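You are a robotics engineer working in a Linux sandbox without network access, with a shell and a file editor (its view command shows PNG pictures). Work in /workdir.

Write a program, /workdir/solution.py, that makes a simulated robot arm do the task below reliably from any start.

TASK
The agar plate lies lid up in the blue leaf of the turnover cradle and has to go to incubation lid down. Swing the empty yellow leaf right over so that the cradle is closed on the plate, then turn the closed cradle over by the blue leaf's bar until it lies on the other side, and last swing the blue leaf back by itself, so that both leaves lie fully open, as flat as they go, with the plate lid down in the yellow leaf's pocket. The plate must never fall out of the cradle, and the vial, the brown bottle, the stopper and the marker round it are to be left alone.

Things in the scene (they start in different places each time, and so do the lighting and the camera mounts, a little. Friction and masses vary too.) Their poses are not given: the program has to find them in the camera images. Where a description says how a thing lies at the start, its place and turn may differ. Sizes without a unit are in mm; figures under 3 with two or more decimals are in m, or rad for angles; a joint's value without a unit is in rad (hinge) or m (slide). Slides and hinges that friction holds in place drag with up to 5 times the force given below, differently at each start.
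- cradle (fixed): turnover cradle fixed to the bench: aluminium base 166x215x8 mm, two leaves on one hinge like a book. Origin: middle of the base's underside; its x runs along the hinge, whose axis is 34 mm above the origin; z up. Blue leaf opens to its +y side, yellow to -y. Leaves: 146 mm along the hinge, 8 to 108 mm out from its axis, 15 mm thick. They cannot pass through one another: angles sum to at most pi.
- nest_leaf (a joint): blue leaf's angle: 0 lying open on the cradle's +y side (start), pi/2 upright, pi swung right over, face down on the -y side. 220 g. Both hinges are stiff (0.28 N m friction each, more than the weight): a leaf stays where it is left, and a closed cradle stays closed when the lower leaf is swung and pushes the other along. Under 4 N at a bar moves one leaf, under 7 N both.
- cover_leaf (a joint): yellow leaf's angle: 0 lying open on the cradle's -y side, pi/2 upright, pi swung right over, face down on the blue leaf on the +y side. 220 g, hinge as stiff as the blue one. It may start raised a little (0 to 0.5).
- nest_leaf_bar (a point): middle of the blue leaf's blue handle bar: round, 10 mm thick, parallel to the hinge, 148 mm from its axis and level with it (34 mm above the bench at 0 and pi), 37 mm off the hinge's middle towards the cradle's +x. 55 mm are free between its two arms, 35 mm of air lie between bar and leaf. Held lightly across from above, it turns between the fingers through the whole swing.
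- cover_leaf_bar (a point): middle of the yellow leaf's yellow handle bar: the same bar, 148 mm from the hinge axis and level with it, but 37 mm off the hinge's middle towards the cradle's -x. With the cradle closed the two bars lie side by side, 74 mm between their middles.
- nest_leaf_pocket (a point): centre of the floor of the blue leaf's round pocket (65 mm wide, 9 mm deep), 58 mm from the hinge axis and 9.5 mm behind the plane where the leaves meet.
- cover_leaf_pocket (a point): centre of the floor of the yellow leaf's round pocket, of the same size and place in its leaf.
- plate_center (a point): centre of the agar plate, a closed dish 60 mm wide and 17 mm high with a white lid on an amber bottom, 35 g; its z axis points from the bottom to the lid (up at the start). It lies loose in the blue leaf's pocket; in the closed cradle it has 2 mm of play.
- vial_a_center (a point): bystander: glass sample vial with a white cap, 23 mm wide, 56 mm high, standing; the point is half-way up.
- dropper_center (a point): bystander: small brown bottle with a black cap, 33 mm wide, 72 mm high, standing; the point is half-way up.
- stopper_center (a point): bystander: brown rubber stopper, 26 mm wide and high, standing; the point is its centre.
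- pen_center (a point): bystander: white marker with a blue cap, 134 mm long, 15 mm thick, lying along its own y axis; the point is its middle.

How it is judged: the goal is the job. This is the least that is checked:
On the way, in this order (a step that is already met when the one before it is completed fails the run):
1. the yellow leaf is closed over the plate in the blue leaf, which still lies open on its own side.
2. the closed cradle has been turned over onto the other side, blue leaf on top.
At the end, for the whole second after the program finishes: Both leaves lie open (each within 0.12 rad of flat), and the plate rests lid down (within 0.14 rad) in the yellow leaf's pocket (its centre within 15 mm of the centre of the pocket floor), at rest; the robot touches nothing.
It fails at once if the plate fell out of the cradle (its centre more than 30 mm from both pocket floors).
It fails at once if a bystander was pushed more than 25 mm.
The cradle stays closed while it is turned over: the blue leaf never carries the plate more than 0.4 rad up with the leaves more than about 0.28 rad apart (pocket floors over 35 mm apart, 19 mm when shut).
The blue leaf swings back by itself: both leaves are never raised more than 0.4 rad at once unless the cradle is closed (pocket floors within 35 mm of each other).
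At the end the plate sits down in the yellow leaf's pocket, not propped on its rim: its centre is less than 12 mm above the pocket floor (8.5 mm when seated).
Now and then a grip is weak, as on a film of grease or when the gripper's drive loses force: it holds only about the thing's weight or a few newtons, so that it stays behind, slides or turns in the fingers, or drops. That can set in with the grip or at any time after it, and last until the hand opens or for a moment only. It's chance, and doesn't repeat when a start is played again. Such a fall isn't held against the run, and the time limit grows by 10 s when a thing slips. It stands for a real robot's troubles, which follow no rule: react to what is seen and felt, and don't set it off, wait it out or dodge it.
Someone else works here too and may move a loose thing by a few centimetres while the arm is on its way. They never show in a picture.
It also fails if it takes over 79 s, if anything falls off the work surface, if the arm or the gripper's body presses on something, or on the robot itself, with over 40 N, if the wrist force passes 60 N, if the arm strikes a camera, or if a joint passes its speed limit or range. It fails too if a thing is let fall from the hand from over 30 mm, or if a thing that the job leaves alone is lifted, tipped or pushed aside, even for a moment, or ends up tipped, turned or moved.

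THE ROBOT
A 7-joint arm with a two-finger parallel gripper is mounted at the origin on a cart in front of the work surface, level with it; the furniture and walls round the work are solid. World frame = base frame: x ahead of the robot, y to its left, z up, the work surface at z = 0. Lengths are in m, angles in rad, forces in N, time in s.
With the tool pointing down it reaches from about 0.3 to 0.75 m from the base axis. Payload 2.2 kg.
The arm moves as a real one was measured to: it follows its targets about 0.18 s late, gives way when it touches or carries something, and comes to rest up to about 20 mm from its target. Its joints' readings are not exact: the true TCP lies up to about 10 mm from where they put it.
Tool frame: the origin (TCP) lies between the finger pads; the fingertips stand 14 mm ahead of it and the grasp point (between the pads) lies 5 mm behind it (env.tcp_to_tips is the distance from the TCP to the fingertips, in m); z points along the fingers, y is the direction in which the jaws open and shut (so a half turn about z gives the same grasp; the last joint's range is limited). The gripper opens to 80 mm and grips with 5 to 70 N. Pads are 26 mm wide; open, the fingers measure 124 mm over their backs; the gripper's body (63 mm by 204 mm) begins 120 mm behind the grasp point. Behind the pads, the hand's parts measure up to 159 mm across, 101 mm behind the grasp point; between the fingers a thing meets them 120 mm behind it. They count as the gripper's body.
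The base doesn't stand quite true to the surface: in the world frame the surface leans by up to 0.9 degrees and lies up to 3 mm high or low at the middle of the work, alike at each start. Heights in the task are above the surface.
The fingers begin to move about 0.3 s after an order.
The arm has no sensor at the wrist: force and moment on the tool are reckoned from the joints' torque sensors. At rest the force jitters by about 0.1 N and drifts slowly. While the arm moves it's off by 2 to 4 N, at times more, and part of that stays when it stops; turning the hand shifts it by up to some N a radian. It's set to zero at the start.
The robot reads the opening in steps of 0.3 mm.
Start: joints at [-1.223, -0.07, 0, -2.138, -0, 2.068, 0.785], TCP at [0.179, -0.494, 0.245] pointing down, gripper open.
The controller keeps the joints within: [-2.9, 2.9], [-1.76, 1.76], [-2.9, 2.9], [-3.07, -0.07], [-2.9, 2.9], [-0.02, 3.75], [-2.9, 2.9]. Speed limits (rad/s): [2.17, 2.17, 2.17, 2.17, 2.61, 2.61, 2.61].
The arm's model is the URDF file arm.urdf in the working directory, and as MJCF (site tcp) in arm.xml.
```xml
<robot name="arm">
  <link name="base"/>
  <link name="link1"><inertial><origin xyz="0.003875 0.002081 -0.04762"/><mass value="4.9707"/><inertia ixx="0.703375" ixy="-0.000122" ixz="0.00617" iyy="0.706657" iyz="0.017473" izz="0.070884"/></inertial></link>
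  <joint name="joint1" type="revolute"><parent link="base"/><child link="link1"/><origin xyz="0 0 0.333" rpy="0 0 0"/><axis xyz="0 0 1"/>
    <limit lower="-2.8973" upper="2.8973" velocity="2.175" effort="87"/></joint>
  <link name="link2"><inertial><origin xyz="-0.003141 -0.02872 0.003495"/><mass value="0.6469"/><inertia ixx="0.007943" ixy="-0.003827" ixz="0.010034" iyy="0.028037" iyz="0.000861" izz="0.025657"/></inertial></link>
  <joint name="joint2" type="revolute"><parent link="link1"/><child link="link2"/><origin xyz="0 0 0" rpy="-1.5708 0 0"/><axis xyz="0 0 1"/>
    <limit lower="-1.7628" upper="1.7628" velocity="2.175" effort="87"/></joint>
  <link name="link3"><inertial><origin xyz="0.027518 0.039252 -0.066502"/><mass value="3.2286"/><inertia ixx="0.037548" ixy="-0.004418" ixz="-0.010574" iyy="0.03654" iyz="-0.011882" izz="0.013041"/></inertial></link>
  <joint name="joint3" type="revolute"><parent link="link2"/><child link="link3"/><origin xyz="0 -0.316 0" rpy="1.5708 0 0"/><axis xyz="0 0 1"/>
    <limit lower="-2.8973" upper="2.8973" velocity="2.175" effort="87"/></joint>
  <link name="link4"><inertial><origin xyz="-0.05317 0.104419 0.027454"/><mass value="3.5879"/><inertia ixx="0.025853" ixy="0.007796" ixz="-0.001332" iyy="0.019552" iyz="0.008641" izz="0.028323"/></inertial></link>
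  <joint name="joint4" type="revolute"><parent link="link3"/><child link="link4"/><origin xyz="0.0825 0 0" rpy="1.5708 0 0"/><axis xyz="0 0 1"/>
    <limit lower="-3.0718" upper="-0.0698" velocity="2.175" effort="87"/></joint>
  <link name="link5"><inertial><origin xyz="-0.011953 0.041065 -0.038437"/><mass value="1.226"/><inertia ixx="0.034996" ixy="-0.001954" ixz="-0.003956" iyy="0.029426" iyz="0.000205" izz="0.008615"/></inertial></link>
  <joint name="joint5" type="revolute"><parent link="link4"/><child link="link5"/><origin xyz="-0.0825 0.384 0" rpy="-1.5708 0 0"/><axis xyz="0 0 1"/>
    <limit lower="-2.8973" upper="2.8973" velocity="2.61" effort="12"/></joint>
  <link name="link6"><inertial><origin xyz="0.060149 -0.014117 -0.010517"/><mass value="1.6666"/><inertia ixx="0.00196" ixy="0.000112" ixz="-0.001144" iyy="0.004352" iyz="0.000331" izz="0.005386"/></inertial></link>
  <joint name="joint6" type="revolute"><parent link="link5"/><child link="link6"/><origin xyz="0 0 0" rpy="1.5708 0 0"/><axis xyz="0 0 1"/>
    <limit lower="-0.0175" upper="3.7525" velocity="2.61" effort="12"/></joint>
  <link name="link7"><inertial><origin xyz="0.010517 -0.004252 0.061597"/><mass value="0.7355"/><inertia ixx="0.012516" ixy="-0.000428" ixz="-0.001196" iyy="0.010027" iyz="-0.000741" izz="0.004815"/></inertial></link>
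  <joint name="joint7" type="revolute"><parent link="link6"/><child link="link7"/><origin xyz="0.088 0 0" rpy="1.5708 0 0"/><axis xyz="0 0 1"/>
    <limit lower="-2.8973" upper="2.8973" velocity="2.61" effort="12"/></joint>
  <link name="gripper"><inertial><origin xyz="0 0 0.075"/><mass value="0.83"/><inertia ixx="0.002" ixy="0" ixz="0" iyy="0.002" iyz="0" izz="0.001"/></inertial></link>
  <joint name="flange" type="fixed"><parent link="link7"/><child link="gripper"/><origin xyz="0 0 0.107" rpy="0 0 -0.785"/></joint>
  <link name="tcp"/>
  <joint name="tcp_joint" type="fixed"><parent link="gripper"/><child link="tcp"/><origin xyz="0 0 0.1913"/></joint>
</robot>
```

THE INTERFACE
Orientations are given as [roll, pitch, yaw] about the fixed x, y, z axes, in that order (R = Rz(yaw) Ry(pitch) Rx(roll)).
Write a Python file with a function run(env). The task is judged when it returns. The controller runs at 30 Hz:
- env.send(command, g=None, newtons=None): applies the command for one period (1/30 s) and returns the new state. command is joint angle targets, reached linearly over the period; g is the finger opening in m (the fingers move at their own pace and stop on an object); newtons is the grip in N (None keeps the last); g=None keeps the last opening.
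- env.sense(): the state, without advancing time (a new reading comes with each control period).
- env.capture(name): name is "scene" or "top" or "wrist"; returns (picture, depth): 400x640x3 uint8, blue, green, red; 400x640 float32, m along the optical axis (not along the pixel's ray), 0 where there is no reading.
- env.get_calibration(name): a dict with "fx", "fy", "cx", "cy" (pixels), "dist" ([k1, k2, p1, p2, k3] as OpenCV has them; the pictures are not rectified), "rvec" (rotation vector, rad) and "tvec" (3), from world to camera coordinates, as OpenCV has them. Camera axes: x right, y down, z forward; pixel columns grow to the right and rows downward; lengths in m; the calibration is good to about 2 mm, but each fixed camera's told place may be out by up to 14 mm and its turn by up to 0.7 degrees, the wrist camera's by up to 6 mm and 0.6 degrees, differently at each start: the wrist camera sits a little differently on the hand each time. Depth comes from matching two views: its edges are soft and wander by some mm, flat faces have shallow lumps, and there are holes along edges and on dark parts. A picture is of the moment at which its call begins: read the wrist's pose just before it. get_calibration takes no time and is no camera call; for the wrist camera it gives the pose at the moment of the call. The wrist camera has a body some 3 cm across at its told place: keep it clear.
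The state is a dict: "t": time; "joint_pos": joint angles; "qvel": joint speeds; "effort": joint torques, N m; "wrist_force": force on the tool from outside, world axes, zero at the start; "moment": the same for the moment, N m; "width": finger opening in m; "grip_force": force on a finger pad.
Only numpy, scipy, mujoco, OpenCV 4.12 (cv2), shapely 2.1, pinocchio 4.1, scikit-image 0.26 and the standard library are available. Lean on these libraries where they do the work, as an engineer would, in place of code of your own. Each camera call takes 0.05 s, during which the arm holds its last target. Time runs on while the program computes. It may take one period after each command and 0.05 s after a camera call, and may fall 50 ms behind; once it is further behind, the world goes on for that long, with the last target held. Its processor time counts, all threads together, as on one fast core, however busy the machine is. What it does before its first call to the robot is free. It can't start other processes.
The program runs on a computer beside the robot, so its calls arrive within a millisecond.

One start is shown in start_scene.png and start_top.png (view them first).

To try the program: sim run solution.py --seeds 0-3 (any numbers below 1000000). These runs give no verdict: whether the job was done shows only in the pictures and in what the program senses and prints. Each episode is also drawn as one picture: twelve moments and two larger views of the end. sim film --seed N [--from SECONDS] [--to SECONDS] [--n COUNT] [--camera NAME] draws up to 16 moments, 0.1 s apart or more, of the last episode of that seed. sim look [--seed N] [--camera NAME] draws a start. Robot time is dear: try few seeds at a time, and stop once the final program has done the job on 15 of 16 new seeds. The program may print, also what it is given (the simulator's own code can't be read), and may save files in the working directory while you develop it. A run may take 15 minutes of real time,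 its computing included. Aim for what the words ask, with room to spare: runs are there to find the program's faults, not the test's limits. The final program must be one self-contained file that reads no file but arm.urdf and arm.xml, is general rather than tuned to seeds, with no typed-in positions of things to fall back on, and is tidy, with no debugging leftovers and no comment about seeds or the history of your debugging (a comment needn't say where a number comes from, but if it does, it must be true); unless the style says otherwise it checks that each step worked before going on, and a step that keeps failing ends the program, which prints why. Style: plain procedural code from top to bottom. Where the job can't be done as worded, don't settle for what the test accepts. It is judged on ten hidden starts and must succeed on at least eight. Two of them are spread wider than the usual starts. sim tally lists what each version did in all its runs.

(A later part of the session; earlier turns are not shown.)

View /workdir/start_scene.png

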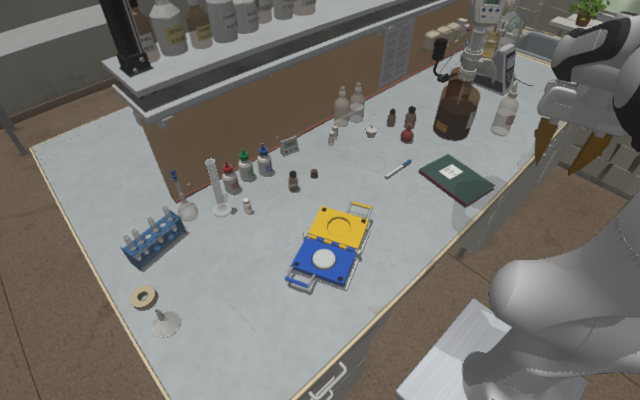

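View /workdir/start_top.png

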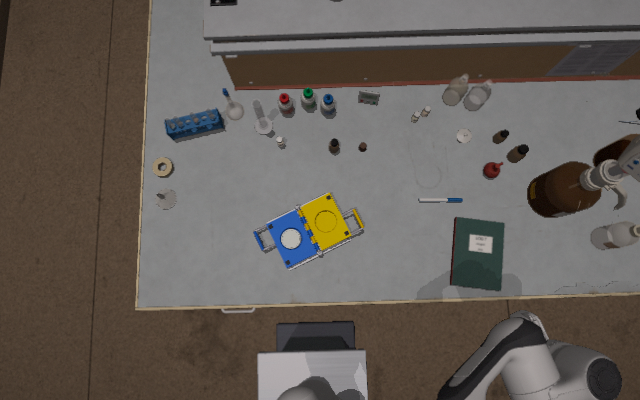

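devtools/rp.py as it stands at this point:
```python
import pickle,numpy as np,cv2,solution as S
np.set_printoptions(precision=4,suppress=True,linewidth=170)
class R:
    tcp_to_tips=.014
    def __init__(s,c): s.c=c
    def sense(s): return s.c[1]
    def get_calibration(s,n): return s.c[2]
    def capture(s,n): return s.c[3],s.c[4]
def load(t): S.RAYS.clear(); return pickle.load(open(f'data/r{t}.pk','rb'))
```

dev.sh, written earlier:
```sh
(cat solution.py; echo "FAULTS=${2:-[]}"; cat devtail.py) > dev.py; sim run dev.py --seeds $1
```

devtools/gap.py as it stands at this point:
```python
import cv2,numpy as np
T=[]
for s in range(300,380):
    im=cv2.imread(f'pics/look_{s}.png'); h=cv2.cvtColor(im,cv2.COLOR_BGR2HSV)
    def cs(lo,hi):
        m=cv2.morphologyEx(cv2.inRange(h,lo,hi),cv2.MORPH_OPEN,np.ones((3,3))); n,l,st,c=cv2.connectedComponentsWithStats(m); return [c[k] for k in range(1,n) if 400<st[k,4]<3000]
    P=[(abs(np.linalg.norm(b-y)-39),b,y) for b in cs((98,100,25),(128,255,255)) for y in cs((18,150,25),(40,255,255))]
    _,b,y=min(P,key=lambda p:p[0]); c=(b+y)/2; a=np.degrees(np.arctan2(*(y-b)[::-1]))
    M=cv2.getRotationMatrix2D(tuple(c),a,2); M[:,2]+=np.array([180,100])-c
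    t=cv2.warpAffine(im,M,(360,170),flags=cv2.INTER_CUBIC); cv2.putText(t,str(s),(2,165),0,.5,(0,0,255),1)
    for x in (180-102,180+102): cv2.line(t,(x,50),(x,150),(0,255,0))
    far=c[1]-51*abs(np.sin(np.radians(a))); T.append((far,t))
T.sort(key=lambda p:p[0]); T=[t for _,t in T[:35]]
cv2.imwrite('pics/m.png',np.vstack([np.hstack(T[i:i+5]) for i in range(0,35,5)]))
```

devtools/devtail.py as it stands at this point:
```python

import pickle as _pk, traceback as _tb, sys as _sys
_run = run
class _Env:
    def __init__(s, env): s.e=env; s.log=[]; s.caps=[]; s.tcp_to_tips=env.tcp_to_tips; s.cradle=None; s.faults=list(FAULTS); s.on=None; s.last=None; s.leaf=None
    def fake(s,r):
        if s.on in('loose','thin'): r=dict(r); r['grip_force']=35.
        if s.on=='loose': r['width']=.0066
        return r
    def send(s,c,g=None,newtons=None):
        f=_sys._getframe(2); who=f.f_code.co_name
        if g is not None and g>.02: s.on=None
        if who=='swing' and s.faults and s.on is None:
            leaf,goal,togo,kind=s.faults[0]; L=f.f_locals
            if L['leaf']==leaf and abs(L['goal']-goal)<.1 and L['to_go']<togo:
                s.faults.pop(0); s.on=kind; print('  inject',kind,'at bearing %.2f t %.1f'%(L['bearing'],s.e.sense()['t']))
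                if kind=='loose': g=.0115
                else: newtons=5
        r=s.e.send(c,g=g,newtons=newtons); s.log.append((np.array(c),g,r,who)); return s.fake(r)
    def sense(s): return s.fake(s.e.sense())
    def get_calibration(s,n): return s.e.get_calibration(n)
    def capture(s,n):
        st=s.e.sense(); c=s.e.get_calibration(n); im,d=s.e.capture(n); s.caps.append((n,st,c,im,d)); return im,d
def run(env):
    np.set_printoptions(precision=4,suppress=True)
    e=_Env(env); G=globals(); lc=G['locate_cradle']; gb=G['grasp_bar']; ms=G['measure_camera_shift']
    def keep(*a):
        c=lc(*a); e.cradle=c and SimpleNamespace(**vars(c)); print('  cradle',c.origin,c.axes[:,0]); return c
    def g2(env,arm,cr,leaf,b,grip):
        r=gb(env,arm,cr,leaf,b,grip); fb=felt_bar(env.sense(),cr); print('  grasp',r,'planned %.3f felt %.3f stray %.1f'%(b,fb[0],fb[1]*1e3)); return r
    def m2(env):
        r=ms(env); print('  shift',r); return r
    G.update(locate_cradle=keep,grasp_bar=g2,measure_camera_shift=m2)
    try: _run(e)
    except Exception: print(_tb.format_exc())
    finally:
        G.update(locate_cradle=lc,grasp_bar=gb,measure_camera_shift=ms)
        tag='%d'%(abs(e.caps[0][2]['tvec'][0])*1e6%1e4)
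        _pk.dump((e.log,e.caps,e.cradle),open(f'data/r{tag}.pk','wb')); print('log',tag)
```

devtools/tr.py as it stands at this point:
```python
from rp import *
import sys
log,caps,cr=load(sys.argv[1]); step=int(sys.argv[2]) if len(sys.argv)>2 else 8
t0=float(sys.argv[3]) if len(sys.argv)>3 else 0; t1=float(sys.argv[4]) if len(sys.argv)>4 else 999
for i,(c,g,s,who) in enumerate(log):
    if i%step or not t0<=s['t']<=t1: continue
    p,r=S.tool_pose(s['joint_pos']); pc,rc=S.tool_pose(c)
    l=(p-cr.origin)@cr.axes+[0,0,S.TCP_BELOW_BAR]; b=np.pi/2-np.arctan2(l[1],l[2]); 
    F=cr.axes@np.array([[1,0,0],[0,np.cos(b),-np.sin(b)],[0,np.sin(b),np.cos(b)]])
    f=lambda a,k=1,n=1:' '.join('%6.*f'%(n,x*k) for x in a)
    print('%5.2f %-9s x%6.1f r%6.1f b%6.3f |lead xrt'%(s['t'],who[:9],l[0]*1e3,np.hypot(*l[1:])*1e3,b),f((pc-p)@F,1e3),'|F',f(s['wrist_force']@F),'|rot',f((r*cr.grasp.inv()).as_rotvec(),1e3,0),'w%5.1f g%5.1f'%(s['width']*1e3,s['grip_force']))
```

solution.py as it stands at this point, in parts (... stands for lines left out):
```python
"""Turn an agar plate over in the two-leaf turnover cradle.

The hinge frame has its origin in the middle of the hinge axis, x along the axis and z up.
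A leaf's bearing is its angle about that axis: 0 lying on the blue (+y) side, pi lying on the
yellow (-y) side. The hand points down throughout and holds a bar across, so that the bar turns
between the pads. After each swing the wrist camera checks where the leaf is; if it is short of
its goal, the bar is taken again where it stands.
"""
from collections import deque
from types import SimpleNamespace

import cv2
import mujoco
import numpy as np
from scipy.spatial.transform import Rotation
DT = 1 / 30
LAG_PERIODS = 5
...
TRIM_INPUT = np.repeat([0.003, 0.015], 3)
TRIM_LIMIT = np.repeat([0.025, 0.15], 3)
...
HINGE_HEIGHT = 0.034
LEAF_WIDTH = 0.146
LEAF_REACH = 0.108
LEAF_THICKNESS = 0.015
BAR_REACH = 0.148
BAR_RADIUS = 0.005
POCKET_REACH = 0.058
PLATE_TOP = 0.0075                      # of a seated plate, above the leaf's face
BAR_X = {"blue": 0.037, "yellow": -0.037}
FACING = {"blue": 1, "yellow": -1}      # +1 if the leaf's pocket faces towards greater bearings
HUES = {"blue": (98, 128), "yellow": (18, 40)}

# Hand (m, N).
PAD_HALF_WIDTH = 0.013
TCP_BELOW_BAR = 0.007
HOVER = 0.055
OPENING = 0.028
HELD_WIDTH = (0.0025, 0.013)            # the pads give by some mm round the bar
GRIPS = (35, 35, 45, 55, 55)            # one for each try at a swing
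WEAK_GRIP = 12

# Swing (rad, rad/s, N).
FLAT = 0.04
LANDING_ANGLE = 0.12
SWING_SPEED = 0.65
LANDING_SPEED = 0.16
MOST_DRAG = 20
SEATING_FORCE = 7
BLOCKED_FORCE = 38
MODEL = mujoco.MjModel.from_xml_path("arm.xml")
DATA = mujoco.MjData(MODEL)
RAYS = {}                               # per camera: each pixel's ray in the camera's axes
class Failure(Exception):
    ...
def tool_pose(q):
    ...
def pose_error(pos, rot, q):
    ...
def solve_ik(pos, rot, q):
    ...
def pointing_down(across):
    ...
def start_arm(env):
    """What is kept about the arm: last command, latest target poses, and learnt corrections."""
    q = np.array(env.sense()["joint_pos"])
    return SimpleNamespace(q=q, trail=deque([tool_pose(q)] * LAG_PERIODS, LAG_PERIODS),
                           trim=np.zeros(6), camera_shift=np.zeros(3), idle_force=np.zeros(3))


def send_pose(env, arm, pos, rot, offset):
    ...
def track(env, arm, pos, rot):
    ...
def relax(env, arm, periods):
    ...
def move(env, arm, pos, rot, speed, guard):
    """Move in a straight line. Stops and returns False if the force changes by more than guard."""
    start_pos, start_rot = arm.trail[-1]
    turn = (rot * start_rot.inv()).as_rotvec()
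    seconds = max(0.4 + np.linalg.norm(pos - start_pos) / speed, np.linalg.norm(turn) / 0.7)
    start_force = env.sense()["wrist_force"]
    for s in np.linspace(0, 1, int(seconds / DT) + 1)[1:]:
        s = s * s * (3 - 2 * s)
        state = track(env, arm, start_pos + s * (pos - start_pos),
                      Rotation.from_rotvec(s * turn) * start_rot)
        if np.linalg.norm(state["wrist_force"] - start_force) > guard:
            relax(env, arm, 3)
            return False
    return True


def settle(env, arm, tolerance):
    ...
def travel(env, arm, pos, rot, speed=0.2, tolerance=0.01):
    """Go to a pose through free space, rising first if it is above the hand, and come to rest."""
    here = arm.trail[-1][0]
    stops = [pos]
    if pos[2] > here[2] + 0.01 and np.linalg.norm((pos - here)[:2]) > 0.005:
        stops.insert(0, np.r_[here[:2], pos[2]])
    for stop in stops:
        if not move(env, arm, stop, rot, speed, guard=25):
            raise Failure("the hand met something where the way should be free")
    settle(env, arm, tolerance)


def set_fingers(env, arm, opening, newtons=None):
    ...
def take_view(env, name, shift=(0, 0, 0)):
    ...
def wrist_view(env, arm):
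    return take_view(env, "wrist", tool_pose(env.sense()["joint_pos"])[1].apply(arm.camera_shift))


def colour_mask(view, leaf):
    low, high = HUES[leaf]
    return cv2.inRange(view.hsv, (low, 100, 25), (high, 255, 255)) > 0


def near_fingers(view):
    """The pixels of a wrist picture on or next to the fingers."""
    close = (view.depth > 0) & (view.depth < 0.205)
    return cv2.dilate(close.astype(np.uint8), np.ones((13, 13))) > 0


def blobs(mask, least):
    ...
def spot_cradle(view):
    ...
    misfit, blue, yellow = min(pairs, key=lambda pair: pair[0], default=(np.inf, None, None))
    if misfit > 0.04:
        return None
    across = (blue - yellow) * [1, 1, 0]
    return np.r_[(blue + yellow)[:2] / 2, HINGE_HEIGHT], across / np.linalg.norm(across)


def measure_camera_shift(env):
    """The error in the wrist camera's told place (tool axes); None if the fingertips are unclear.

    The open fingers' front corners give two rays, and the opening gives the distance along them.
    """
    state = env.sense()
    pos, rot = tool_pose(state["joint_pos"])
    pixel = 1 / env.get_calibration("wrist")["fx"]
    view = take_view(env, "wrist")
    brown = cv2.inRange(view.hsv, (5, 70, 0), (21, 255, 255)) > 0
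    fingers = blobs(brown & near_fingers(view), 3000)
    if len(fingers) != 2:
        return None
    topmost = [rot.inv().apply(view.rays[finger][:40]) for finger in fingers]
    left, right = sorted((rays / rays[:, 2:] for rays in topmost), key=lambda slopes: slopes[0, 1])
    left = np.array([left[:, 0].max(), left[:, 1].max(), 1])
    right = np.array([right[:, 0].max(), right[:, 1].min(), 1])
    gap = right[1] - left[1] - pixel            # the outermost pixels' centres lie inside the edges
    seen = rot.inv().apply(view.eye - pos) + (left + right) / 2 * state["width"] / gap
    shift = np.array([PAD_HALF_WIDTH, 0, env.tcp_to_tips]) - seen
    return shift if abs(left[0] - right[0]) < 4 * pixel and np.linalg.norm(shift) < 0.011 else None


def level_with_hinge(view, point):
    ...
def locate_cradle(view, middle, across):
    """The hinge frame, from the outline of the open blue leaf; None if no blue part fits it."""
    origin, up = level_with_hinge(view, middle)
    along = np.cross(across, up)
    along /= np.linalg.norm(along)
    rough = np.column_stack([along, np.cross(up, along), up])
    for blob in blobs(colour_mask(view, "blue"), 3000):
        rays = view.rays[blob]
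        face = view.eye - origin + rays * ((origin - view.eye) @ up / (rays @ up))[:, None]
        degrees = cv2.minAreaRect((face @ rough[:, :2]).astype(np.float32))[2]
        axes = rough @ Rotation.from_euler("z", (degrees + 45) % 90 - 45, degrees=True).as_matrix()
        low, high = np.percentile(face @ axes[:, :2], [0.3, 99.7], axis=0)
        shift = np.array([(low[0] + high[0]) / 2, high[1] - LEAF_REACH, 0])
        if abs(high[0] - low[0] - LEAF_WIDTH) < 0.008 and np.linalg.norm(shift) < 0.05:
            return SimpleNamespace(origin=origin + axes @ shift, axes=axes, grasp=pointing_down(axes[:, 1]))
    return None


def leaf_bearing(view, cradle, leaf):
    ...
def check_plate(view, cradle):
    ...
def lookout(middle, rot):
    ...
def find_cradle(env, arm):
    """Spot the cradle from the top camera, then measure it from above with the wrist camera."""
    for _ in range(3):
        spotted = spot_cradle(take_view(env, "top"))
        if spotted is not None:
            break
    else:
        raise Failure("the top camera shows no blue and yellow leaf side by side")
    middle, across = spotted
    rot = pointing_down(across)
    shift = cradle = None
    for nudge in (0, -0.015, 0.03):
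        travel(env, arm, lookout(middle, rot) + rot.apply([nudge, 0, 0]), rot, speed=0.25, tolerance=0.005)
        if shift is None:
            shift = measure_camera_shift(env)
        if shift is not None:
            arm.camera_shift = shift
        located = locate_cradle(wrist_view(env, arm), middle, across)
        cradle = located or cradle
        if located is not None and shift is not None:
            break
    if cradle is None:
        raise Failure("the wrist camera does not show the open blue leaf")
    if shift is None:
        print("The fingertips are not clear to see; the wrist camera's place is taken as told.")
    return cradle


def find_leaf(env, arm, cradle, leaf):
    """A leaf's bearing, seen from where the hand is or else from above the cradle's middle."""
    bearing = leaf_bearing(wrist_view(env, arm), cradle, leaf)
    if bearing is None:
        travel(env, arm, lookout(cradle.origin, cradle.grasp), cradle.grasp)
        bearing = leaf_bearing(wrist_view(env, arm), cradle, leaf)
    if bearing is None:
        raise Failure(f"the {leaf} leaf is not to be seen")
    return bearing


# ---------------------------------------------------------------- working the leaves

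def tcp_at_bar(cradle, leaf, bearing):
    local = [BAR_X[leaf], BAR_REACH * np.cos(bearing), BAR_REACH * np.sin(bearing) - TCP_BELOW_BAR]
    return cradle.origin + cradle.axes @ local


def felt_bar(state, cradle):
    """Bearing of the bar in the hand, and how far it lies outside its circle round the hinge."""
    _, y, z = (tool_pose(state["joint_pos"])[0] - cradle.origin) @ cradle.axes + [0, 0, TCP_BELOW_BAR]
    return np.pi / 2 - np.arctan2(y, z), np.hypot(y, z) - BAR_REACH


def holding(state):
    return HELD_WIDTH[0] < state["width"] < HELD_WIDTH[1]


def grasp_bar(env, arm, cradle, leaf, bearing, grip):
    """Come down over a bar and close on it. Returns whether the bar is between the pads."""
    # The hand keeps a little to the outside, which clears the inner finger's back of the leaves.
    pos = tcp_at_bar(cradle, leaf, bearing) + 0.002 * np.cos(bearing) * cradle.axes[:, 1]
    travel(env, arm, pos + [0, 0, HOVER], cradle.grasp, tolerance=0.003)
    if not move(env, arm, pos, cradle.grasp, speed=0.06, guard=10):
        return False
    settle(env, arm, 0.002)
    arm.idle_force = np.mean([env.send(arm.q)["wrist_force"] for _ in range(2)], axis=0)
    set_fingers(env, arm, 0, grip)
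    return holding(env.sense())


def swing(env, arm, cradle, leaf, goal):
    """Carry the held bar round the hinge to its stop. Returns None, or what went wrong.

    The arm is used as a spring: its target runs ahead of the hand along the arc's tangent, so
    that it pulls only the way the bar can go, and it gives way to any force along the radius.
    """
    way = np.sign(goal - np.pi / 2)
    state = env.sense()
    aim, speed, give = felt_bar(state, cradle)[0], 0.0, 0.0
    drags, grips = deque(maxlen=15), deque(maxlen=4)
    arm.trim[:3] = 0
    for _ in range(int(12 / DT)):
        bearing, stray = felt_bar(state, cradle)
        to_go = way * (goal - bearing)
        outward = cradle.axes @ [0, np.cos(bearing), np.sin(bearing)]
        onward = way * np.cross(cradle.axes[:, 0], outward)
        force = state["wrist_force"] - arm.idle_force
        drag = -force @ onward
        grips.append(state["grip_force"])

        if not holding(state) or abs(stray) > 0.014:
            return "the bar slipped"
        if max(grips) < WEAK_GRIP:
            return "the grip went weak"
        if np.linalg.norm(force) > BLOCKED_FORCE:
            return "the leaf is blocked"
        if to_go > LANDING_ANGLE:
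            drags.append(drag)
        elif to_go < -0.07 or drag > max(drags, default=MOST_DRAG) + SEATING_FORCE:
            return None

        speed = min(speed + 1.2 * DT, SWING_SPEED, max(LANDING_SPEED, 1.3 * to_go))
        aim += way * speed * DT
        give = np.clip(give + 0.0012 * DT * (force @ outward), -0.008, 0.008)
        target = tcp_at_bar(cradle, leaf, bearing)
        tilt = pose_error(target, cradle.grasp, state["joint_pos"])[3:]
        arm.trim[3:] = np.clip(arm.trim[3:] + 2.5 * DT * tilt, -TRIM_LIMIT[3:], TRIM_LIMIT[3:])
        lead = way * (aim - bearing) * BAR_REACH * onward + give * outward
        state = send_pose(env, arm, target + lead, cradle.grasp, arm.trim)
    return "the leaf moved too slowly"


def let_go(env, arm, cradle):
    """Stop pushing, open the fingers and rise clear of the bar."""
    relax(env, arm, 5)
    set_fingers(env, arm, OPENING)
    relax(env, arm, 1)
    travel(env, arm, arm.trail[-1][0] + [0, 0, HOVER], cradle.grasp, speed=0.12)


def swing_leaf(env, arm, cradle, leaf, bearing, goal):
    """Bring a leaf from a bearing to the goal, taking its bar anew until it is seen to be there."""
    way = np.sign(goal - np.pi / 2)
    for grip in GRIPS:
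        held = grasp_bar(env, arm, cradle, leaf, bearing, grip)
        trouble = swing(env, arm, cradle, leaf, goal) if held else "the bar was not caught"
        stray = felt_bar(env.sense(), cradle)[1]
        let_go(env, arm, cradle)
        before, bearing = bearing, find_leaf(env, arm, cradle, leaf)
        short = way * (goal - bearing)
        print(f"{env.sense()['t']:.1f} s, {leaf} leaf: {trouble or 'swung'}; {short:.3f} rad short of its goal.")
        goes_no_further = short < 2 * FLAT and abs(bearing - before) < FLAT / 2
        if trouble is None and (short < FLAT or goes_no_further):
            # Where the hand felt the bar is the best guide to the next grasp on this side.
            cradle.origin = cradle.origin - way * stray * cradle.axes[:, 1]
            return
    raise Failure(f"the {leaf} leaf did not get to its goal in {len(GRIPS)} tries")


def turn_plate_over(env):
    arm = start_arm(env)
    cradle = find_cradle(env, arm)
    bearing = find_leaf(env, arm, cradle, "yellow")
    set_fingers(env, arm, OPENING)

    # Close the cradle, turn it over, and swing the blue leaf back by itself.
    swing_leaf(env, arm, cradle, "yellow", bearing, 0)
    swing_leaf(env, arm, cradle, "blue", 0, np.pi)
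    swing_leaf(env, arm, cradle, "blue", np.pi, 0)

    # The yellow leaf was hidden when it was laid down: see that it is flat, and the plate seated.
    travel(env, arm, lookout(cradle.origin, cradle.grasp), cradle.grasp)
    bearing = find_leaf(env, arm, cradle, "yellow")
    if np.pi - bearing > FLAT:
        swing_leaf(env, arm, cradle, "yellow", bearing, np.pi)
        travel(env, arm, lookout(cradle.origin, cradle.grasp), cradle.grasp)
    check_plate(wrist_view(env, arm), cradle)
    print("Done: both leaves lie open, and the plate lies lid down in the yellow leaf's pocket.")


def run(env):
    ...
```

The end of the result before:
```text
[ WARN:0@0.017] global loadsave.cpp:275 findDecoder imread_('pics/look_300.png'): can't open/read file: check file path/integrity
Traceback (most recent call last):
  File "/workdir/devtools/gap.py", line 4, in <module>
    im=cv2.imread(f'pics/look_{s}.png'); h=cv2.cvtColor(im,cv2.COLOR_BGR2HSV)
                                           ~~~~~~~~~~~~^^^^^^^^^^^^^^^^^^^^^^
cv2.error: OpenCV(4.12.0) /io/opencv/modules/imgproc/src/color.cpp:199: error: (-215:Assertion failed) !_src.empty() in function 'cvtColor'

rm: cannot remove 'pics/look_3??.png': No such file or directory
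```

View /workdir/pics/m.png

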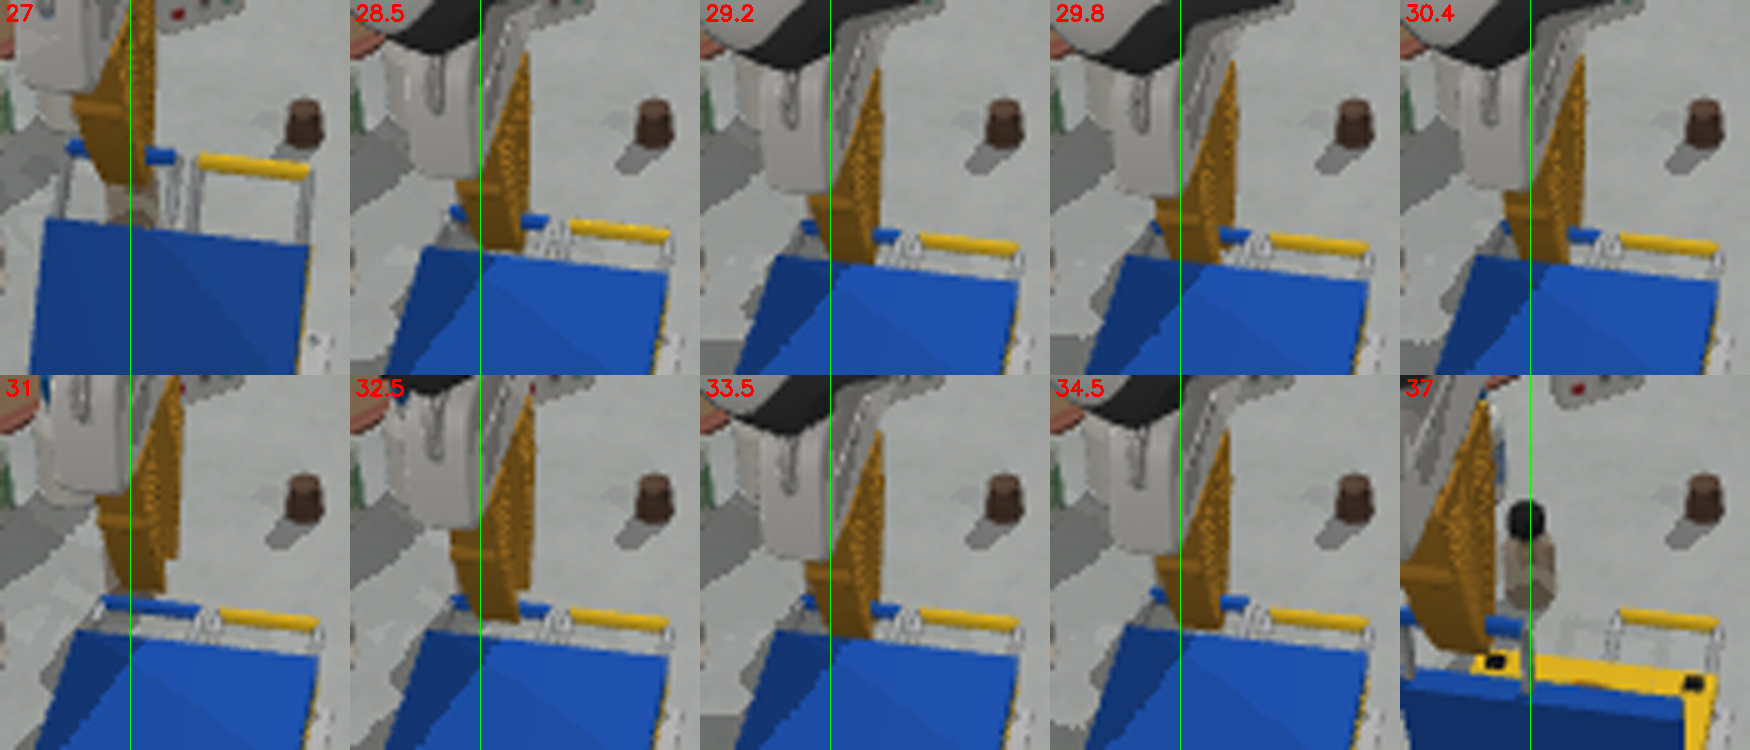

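```bash
cd /workdir; ls pics | grep look | tr '\n' ' '; mkdir -p devtools/l; for s in $(seq 300 379); do p=$(sim look --seed $s --camera top | sed 's/picture: //'); cp $p devtools/l/$s.png; done; sed -i "s#pics/look_{s}#devtools/l/{s}#" devtools/gap.py; python3 devtools/gap.py
```

View /workdir/pics/m.png

```text
look_1.png look_10.png look_11.png look_12.png look_13.png look_14.png look_15.png look_16.png look_17.png look_18.png look_19.png look_2.png look_20.png look_21.png look_22.png look_23.png look_24.png look_25.png look_26.png look_27.png look_28.png look_29.png look_3.png look_30.png look_31.png look_32.png look_33.png look_34.png look_35.png look_36.png look_37.png look_38.png look_39.png look_4.png look_40.png look_41.png look_42.png look_43.png look_44.png look_45.png look_46.png look_47.png look_48.png look_49.png look_5.png look_50.png look_51.png look_52.png look_53.png look_54.png look_55.png look_56.png look_57.png look_58.png look_59.png look_6.png look_60.png look_61.png look_62.png look_63.png look_64.png look_65.png look_66.png look_67.png look_68.png look_69.png look_7.png look_70.png look_71.png look_72.png look_73.png look_74.png look_75.png look_76.png look_77.png look_78.png look_79.png look_8.png look_80.png look_81.png look_82.png look_83.png look_84.png look_85.png look_86.png look_9.png
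```

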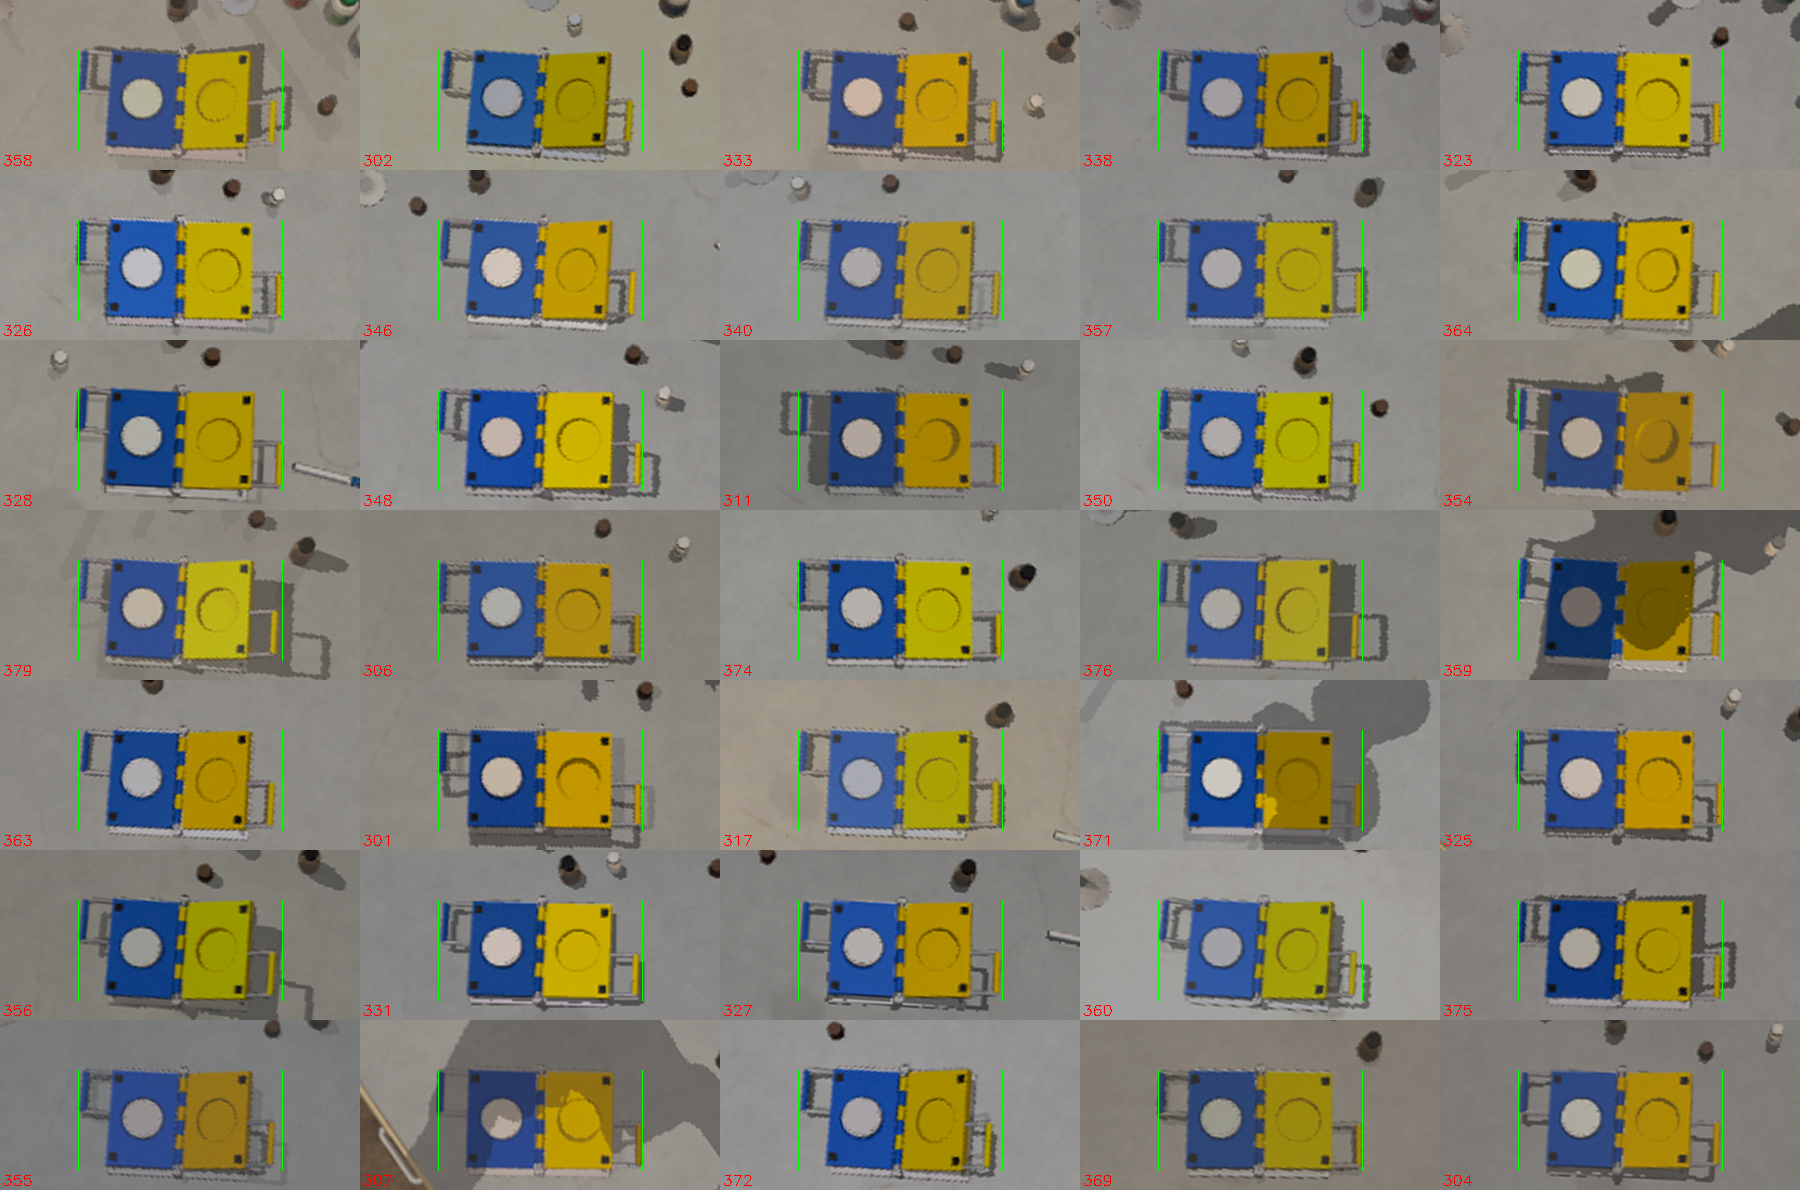

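```bash
cd /workdir; rm -f pics/look_*; mv devtools/data .; cp devtools/{rp.py,tr.py,dev.sh,devtail.py} .; (cat solution.py; echo "FAULTS=[]
def turn_plate_over(env): find_cradle(env,start_arm(env))"; cat devtail.py) > short.py; for s in 374 348 350 211; do sim run short.py --seeds $s; done | grep -v "drawn\|peaks" | tee o.txt; cat > ob.py <<'E'
from rp import *
import re
out=[]
for t in re.findall(r'log (\d+)',open('o.txt').read()):
    log,caps,cr=load(t); sh=S.measure_camera_shift(R(caps[1])); c=caps[2]
    v=S.take_view(R(c),'wrist',S.tool_pose(c[1]['joint_pos'])[1].apply(sh))
    P=(v.points-cr.origin)@cr.axes*1e3; m=(v.depth>0)&(P[...,2]>-22)&(P[...,2]<60)&(P[...,1]<-150)&(P[...,1]>-230)&(P[...,0]>5)&(P[...,0]<100)
    Q=P[m]; print(t)
    for h in range(-20,45,10):
        k=Q[abs(Q[:,2]-h)<5]
        if len(k)>5: print('  h',h,'n',len(k),'nearest out %.1f'%(-np.percentile(k[:,1],97)-148),'x range',np.percentile(k[:,0],[2,50,98]).round(0))
    o=c[3].copy(); o[m,2]=255; out.append(cv2.resize(np.hstack([c[3][20:220,400:620],o[20:220,400:620]]),None,fx=2,fy=2))
cv2.imwrite('pics/m.png',np.vstack([np.hstack(out[:2]),np.hstack(out[2:])]))
E
python3 ob.py
```

View /workdir/pics/m.png

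```text
seed 374: ran (4.28 s)
  printed:
      shift [-0.0021  0.0021 -0.0008]
      cradle [ 0.5762 -0.0477  0.0385] [0.8022 0.597  0.0048]
    log 8775
1 run
seed 348: ran (5.65 s)
  printed:
      shift [ 0.0021 -0.0008 -0.0017]
      cradle [0.6487 0.1035 0.0378] [0.9697 0.244  0.0077]
    log 2388
1 run
seed 350: ran (4.72 s)
  printed:
      shift [0.0021 0.0052 0.    ]
      cradle [ 0.6173 -0.0609  0.0393] [0.9451 0.3268 0.0082]
    log 890
1 run
seed 211: ran (5.35 s)
  printed:
      shift [-0.0006 -0.0003 -0.0006]
      cradle [0.6304 0.0699 0.037 ] [0.7887 0.6148 0.0033]
    log 5250
1 run
8775
  h -20 n 137 nearest out 23.9 x range [41. 54. 80.]
  h -10 n 167 nearest out 24.1 x range [41. 54. 78.]
  h 0 n 185 nearest out 23.2 x range [41. 54. 75.]
  h 10 n 349 nearest out 23.4 x range [41. 53. 72.]
  h 20 n 256 nearest out 27.3 x range [45. 56. 70.]
  h 30 n 167 nearest out 28.7 x range [46. 54. 67.]
  h 40 n 386 nearest out 30.0 x range [47. 56. 65.]
2388
  h -20 n 92 nearest out 25.3 x range [64. 72. 93.]
  h -10 n 116 nearest out 25.2 x range [64. 73. 90.]
  h 0 n 139 nearest out 24.9 x range [64. 72. 88.]
  h 10 n 147 nearest out 25.5 x range [64. 72. 85.]
  h 20 n 386 nearest out 25.2 x range [65. 74. 84.]
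890
  h -20 n 130 nearest out 29.5 x range [56. 65. 80.]
  h -10 n 367 nearest out 30.5 x range [58. 67. 77.]
5250
  h -20 n 135 nearest out 22.0 x range [43. 55. 82.]
  h -10 n 176 nearest out 21.9 x range [43. 55. 79.]
  h 0 n 195 nearest out 22.5 x range [43. 55. 76.]
  h 10 n 337 nearest out 22.7 x range [43. 55. 74.]
  h 20 n 260 nearest out 26.7 x range [45. 56. 71.]
  h 30 n 144 nearest out 28.4 x range [47. 57. 69.]
  h 40 n 359 nearest out 29.2 x range [49. 58. 67.]
```

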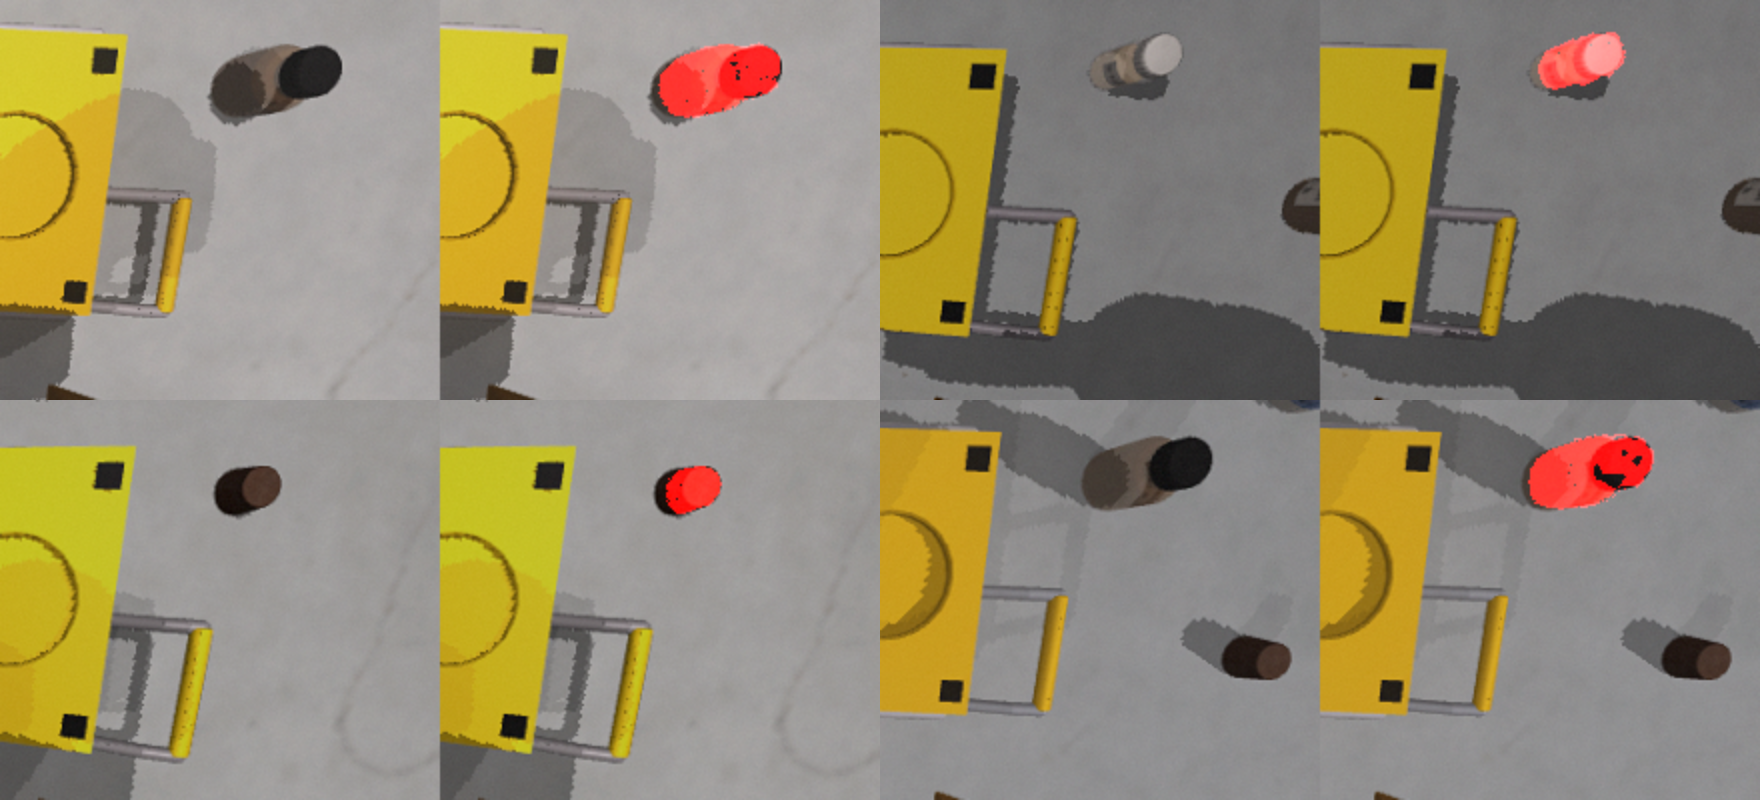

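```bash
cd /workdir; cp solution.py devtools/solution_v9.py; python3 - <<'E'
s=open('solution.py').read()
def rep(a,b):
    global s
    assert s.count(a)==1,(s.count(a),a); s=s.replace(a,b)
rep('''yellow (-y) side. The hand points down throughout and holds a bar across, so that the bar turns
between the pads. After each swing the wrist camera checks where the leaf is; if it is short of
its goal, the bar is taken again where it stands.
''','''yellow (-y) side. The hand holds a bar across from above, so that the bar turns between the pads.
It opens little and leans towards the hinge, which keeps the outer finger off things that stand
beside the cradle. After each swing the wrist camera checks where the leaf is; if it is short of
its goal, the bar is taken again where it stands.
''')
rep("# Hand (m, N).","# Hand (m, rad, N).")
rep("OPENING = 0.028\n","""OPENING = 0.022
LEAN = 0.15                             # the open inner finger just clears the closed cradle
LEAN_SHUT = 0.3                         # the same with the fingers shut on the bar
""")
rep('''                           trim=np.zeros(6), camera_shift=np.zeros(3), idle_force=np.zeros(3))''','''                           lean=0.0, trim=np.zeros(6), camera_shift=np.zeros(3), idle_force=np.zeros(3))''')
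rep("last command, latest target poses, and learnt corrections","its command, latest target poses, lean and learnt corrections")
rep('''    return take_view(env, "wrist", tool_pose(env.sense()["joint_pos"])[1].apply(arm.camera_shift))
''','''    """A view from the wrist camera, with a mask of the pixels on or next to the fingers."""
    pos, rot = tool_pose(env.sense()["joint_pos"])
    view = take_view(env, "wrist", rot.apply(arm.camera_shift))
    local = (view.points - pos) @ rot.as_matrix()
    on_fingers = (view.depth > 0) & (np.abs(local[..., 0]) < 0.022) & (local[..., 2] < 0.02)
    view.near_fingers = cv2.dilate(on_fingers.astype(np.uint8), np.ones((13, 13))) > 0
    return view
''')
s=s[:s.index("def near_fingers")]+s[s.index("def blobs"):]
s=s.replace("near_fingers(view)","view.near_fingers")
rep("def measure_camera_shift(env):","def measure_camera_shift(env, arm):")
rep("shift = measure_camera_shift(env)","shift = measure_camera_shift(env, arm)")
rep('''    view = take_view(env, "wrist")
''','''    view = wrist_view(env, arm)
''')
a=s.index("def tcp_at_bar"); b=s.index("def holding")
s=s[:a]+'''def leaning(cradle, lean):
    """The tool's turn for holding a bar, with the hand's top leaning to the cradle's -y side."""
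    return Rotation.from_rotvec(lean * cradle.axes[:, 0]) * cradle.upright


def pose_at_bar(cradle, leaf, bearing, lean):
    bar = cradle.origin + cradle.axes @ [BAR_X[leaf], BAR_REACH * np.cos(bearing), BAR_REACH * np.sin(bearing)]
    rot = leaning(cradle, lean)
    return bar + rot.apply([0, 0, TCP_BELOW_BAR]), rot


def felt_bar(state, cradle):
    """Bearing of the bar in the hand, and how far it lies outside its circle round the hinge."""
    pos, rot = tool_pose(state["joint_pos"])
    _, y, z = (pos - rot.apply([0, 0, TCP_BELOW_BAR]) - cradle.origin) @ cradle.axes
    return np.pi / 2 - np.arctan2(y, z), np.hypot(y, z) - BAR_REACH


'''+s[b:]
a=s.index("    # The hand keeps a little"); b=s.index("        return False\n    settle(env, arm, 0.002)")
s=s[:a]+'''    arm.lean = LEAN * np.cos(bearing)
    pos, rot = pose_at_bar(cradle, leaf, bearing, arm.lean)
    travel(env, arm, pos - rot.apply([0, 0, HOVER]), rot, tolerance=0.003)
    if not move(env, arm, pos, rot, speed=0.05, guard=10):
'''+s[b:]
rep('''        target = tcp_at_bar(cradle, leaf, bearing)
        tilt = pose_error(target, cradle.grasp, state["joint_pos"])[3:]
''','''        # The fingers need not open where the closed cradle is laid down, so the hand leans more.
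        lean = (LEAN_SHUT if leaf == "blue" and bearing > np.pi / 2 else LEAN) * np.cos(bearing)
        arm.lean += np.clip(lean - arm.lean, -0.3 * DT, 0.3 * DT)
        pos, rot = pose_at_bar(cradle, leaf, bearing, arm.lean)
        arm.trail.append((pos, rot))
        tilt = pose_error(pos, rot, state["joint_pos"])[3:]
''')
rep("send_pose(env, arm, target + lead, cradle.grasp, arm.trim)","send_pose(env, arm, pos + lead, rot, arm.trim)")
a=s.index("def let_go"); b=s.index("        short = way")
s=s[:a]+'''def let_go(env, arm, cradle):
    """Make room for the inner finger, open the fingers and draw back clear of the bar."""
    rot = leaning(cradle, np.clip(arm.lean, -LEAN, LEAN))
    if abs(arm.lean) > LEAN:
        move(env, arm, arm.trail[-1][0], rot, speed=0.05, guard=20)
    set_fingers(env, arm, OPENING)
    relax(env, arm, 1)
    travel(env, arm, arm.trail[-1][0] - rot.apply([0, 0, HOVER]), rot, speed=0.1)


def swing_leaf(env, arm, cradle, leaf, bearing, goal, keep_hold=False):
    """Bring a leaf from a bearing to the goal, taking its bar anew until it is seen to be there."""
    way = np.sign(goal - np.pi / 2)
    for grip in GRIPS:
        held = holding(env.sense()) or grasp_bar(env, arm, cradle, leaf, bearing, grip)
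        trouble = swing(env, arm, cradle, leaf, goal) if held else "the bar was not caught"
        relax(env, arm, 5)
        stray = felt_bar(env.sense(), cradle)[1]
        before, bearing = bearing, None
        if keep_hold and trouble is None:
            bearing = leaf_bearing(wrist_view(env, arm), cradle, leaf)
        if bearing is None or way * (goal - bearing) >= FLAT:
            let_go(env, arm, cradle)
            bearing = find_leaf(env, arm, cradle, leaf)
'''+s[b:]
rep('"blue", 0, np.pi)','"blue", 0, np.pi, keep_hold=True)')
s=s.replace("cradle.grasp","cradle.upright").replace("grasp=pointing_down","upright=pointing_down")
# retreat along the fingers must stay one straight line
rep('''    if pos[2] > here[2] + 0.01 and np.linalg.norm((pos - here)[:2]) > 0.005:
        stops.insert(0, np.r_[here[:2], pos[2]])
    for stop in stops:
        if not move(env, arm, stop, rot, speed, guard=25):
''','''    if pos[2] > here[2] + 0.01 and np.linalg.norm((pos - here)[:2]) > 0.02:
        stops.insert(0, (np.r_[here[:2], pos[2]], turned))
    for stop in stops:
        if not move(env, arm, *stop, speed, guard=25):
''')
rep('''    here = arm.trail[-1][0]
    stops = [pos]
''','''    here, turned = arm.trail[-1]
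    stops = [(pos, rot)]
''')
rep("rising first if it is above the hand, and come to rest","rising first if it lies above and aside, and come to rest")
open('solution.py','w').write(s)
d=open('devtail.py').read()
d=d.replace("def m2(env):\n        r=ms(env)","def m2(env,arm):\n        r=ms(env,arm)")
open('devtail.py','w').write(d)
t=open('tr.py').read()
t=t.replace("l=(p-cr.origin)@cr.axes+[0,0,S.TCP_BELOW_BAR]","l=(p-r.apply([0,0,S.TCP_BELOW_BAR])-cr.origin)@cr.axes").replace("cr.grasp","cr.upright")
open('tr.py','w').write(t)
E
sh dev.sh 211; sh dev.sh 374; sim tally | tail -2
```

```text
seed 211: ran (42.35 s)
  peaks (forces smoothed over 0.04 s; joint_speed as a share of its limit): {'wrist_N': 21.28, 'joint_speed': 0.35}
  printed:
      shift [-0.0006 -0.0003 -0.0006]
      cradle [0.6304 0.0699 0.037 ] [0.7887 0.6148 0.0033]
      grasp True planned 3.092 felt 3.096 stray -1.8
    18.4 s, yellow leaf: swung; 0.012 rad short of its goal.
      grasp True planned 0.000 felt -0.004 stray 0.8
    29.6 s, blue leaf: swung; -0.030 rad short of its goal.
    38.4 s, blue leaf: swung; 0.004 rad short of its goal.
    Done: both leaves lie open, and the plate lies lid down in the yellow leaf's pocket.
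    log 5250
seed 211 drawn, picture: /workdir/pics/film_38_211.png
1 run
seed 374: ran (40.48 s)
  peaks (forces smoothed over 0.04 s; joint_speed as a share of its limit): {'wrist_N': 15.19, 'joint_speed': 0.3}
  printed:
      shift [-0.0021  0.0021 -0.0008]
      cradle [ 0.5762 -0.0477  0.0385] [0.8022 0.597  0.0048]
      grasp True planned 3.108 felt 3.119 stray -2.1
    17.0 s, yellow leaf: swung; 0.004 rad short of its goal.
      grasp True planned 0.000 felt -0.005 stray -0.1
    27.7 s, blue leaf: swung; -0.030 rad short of its goal.
    36.5 s, blue leaf: swung; 0.004 rad short of its goal.
    Done: both leaves lie open, and the plate lies lid down in the yellow leaf's pocket.
    log 8775
seed 374 drawn, picture: /workdir/pics/film_39_374.png
1 run
version 11, dev.py: 2 runs, on seeds 211,374; peak wrist force 21 N, highest fall 0 mm, largest shift of a thing to be left alone 0 mm
The program as it stands hasn't run.
```

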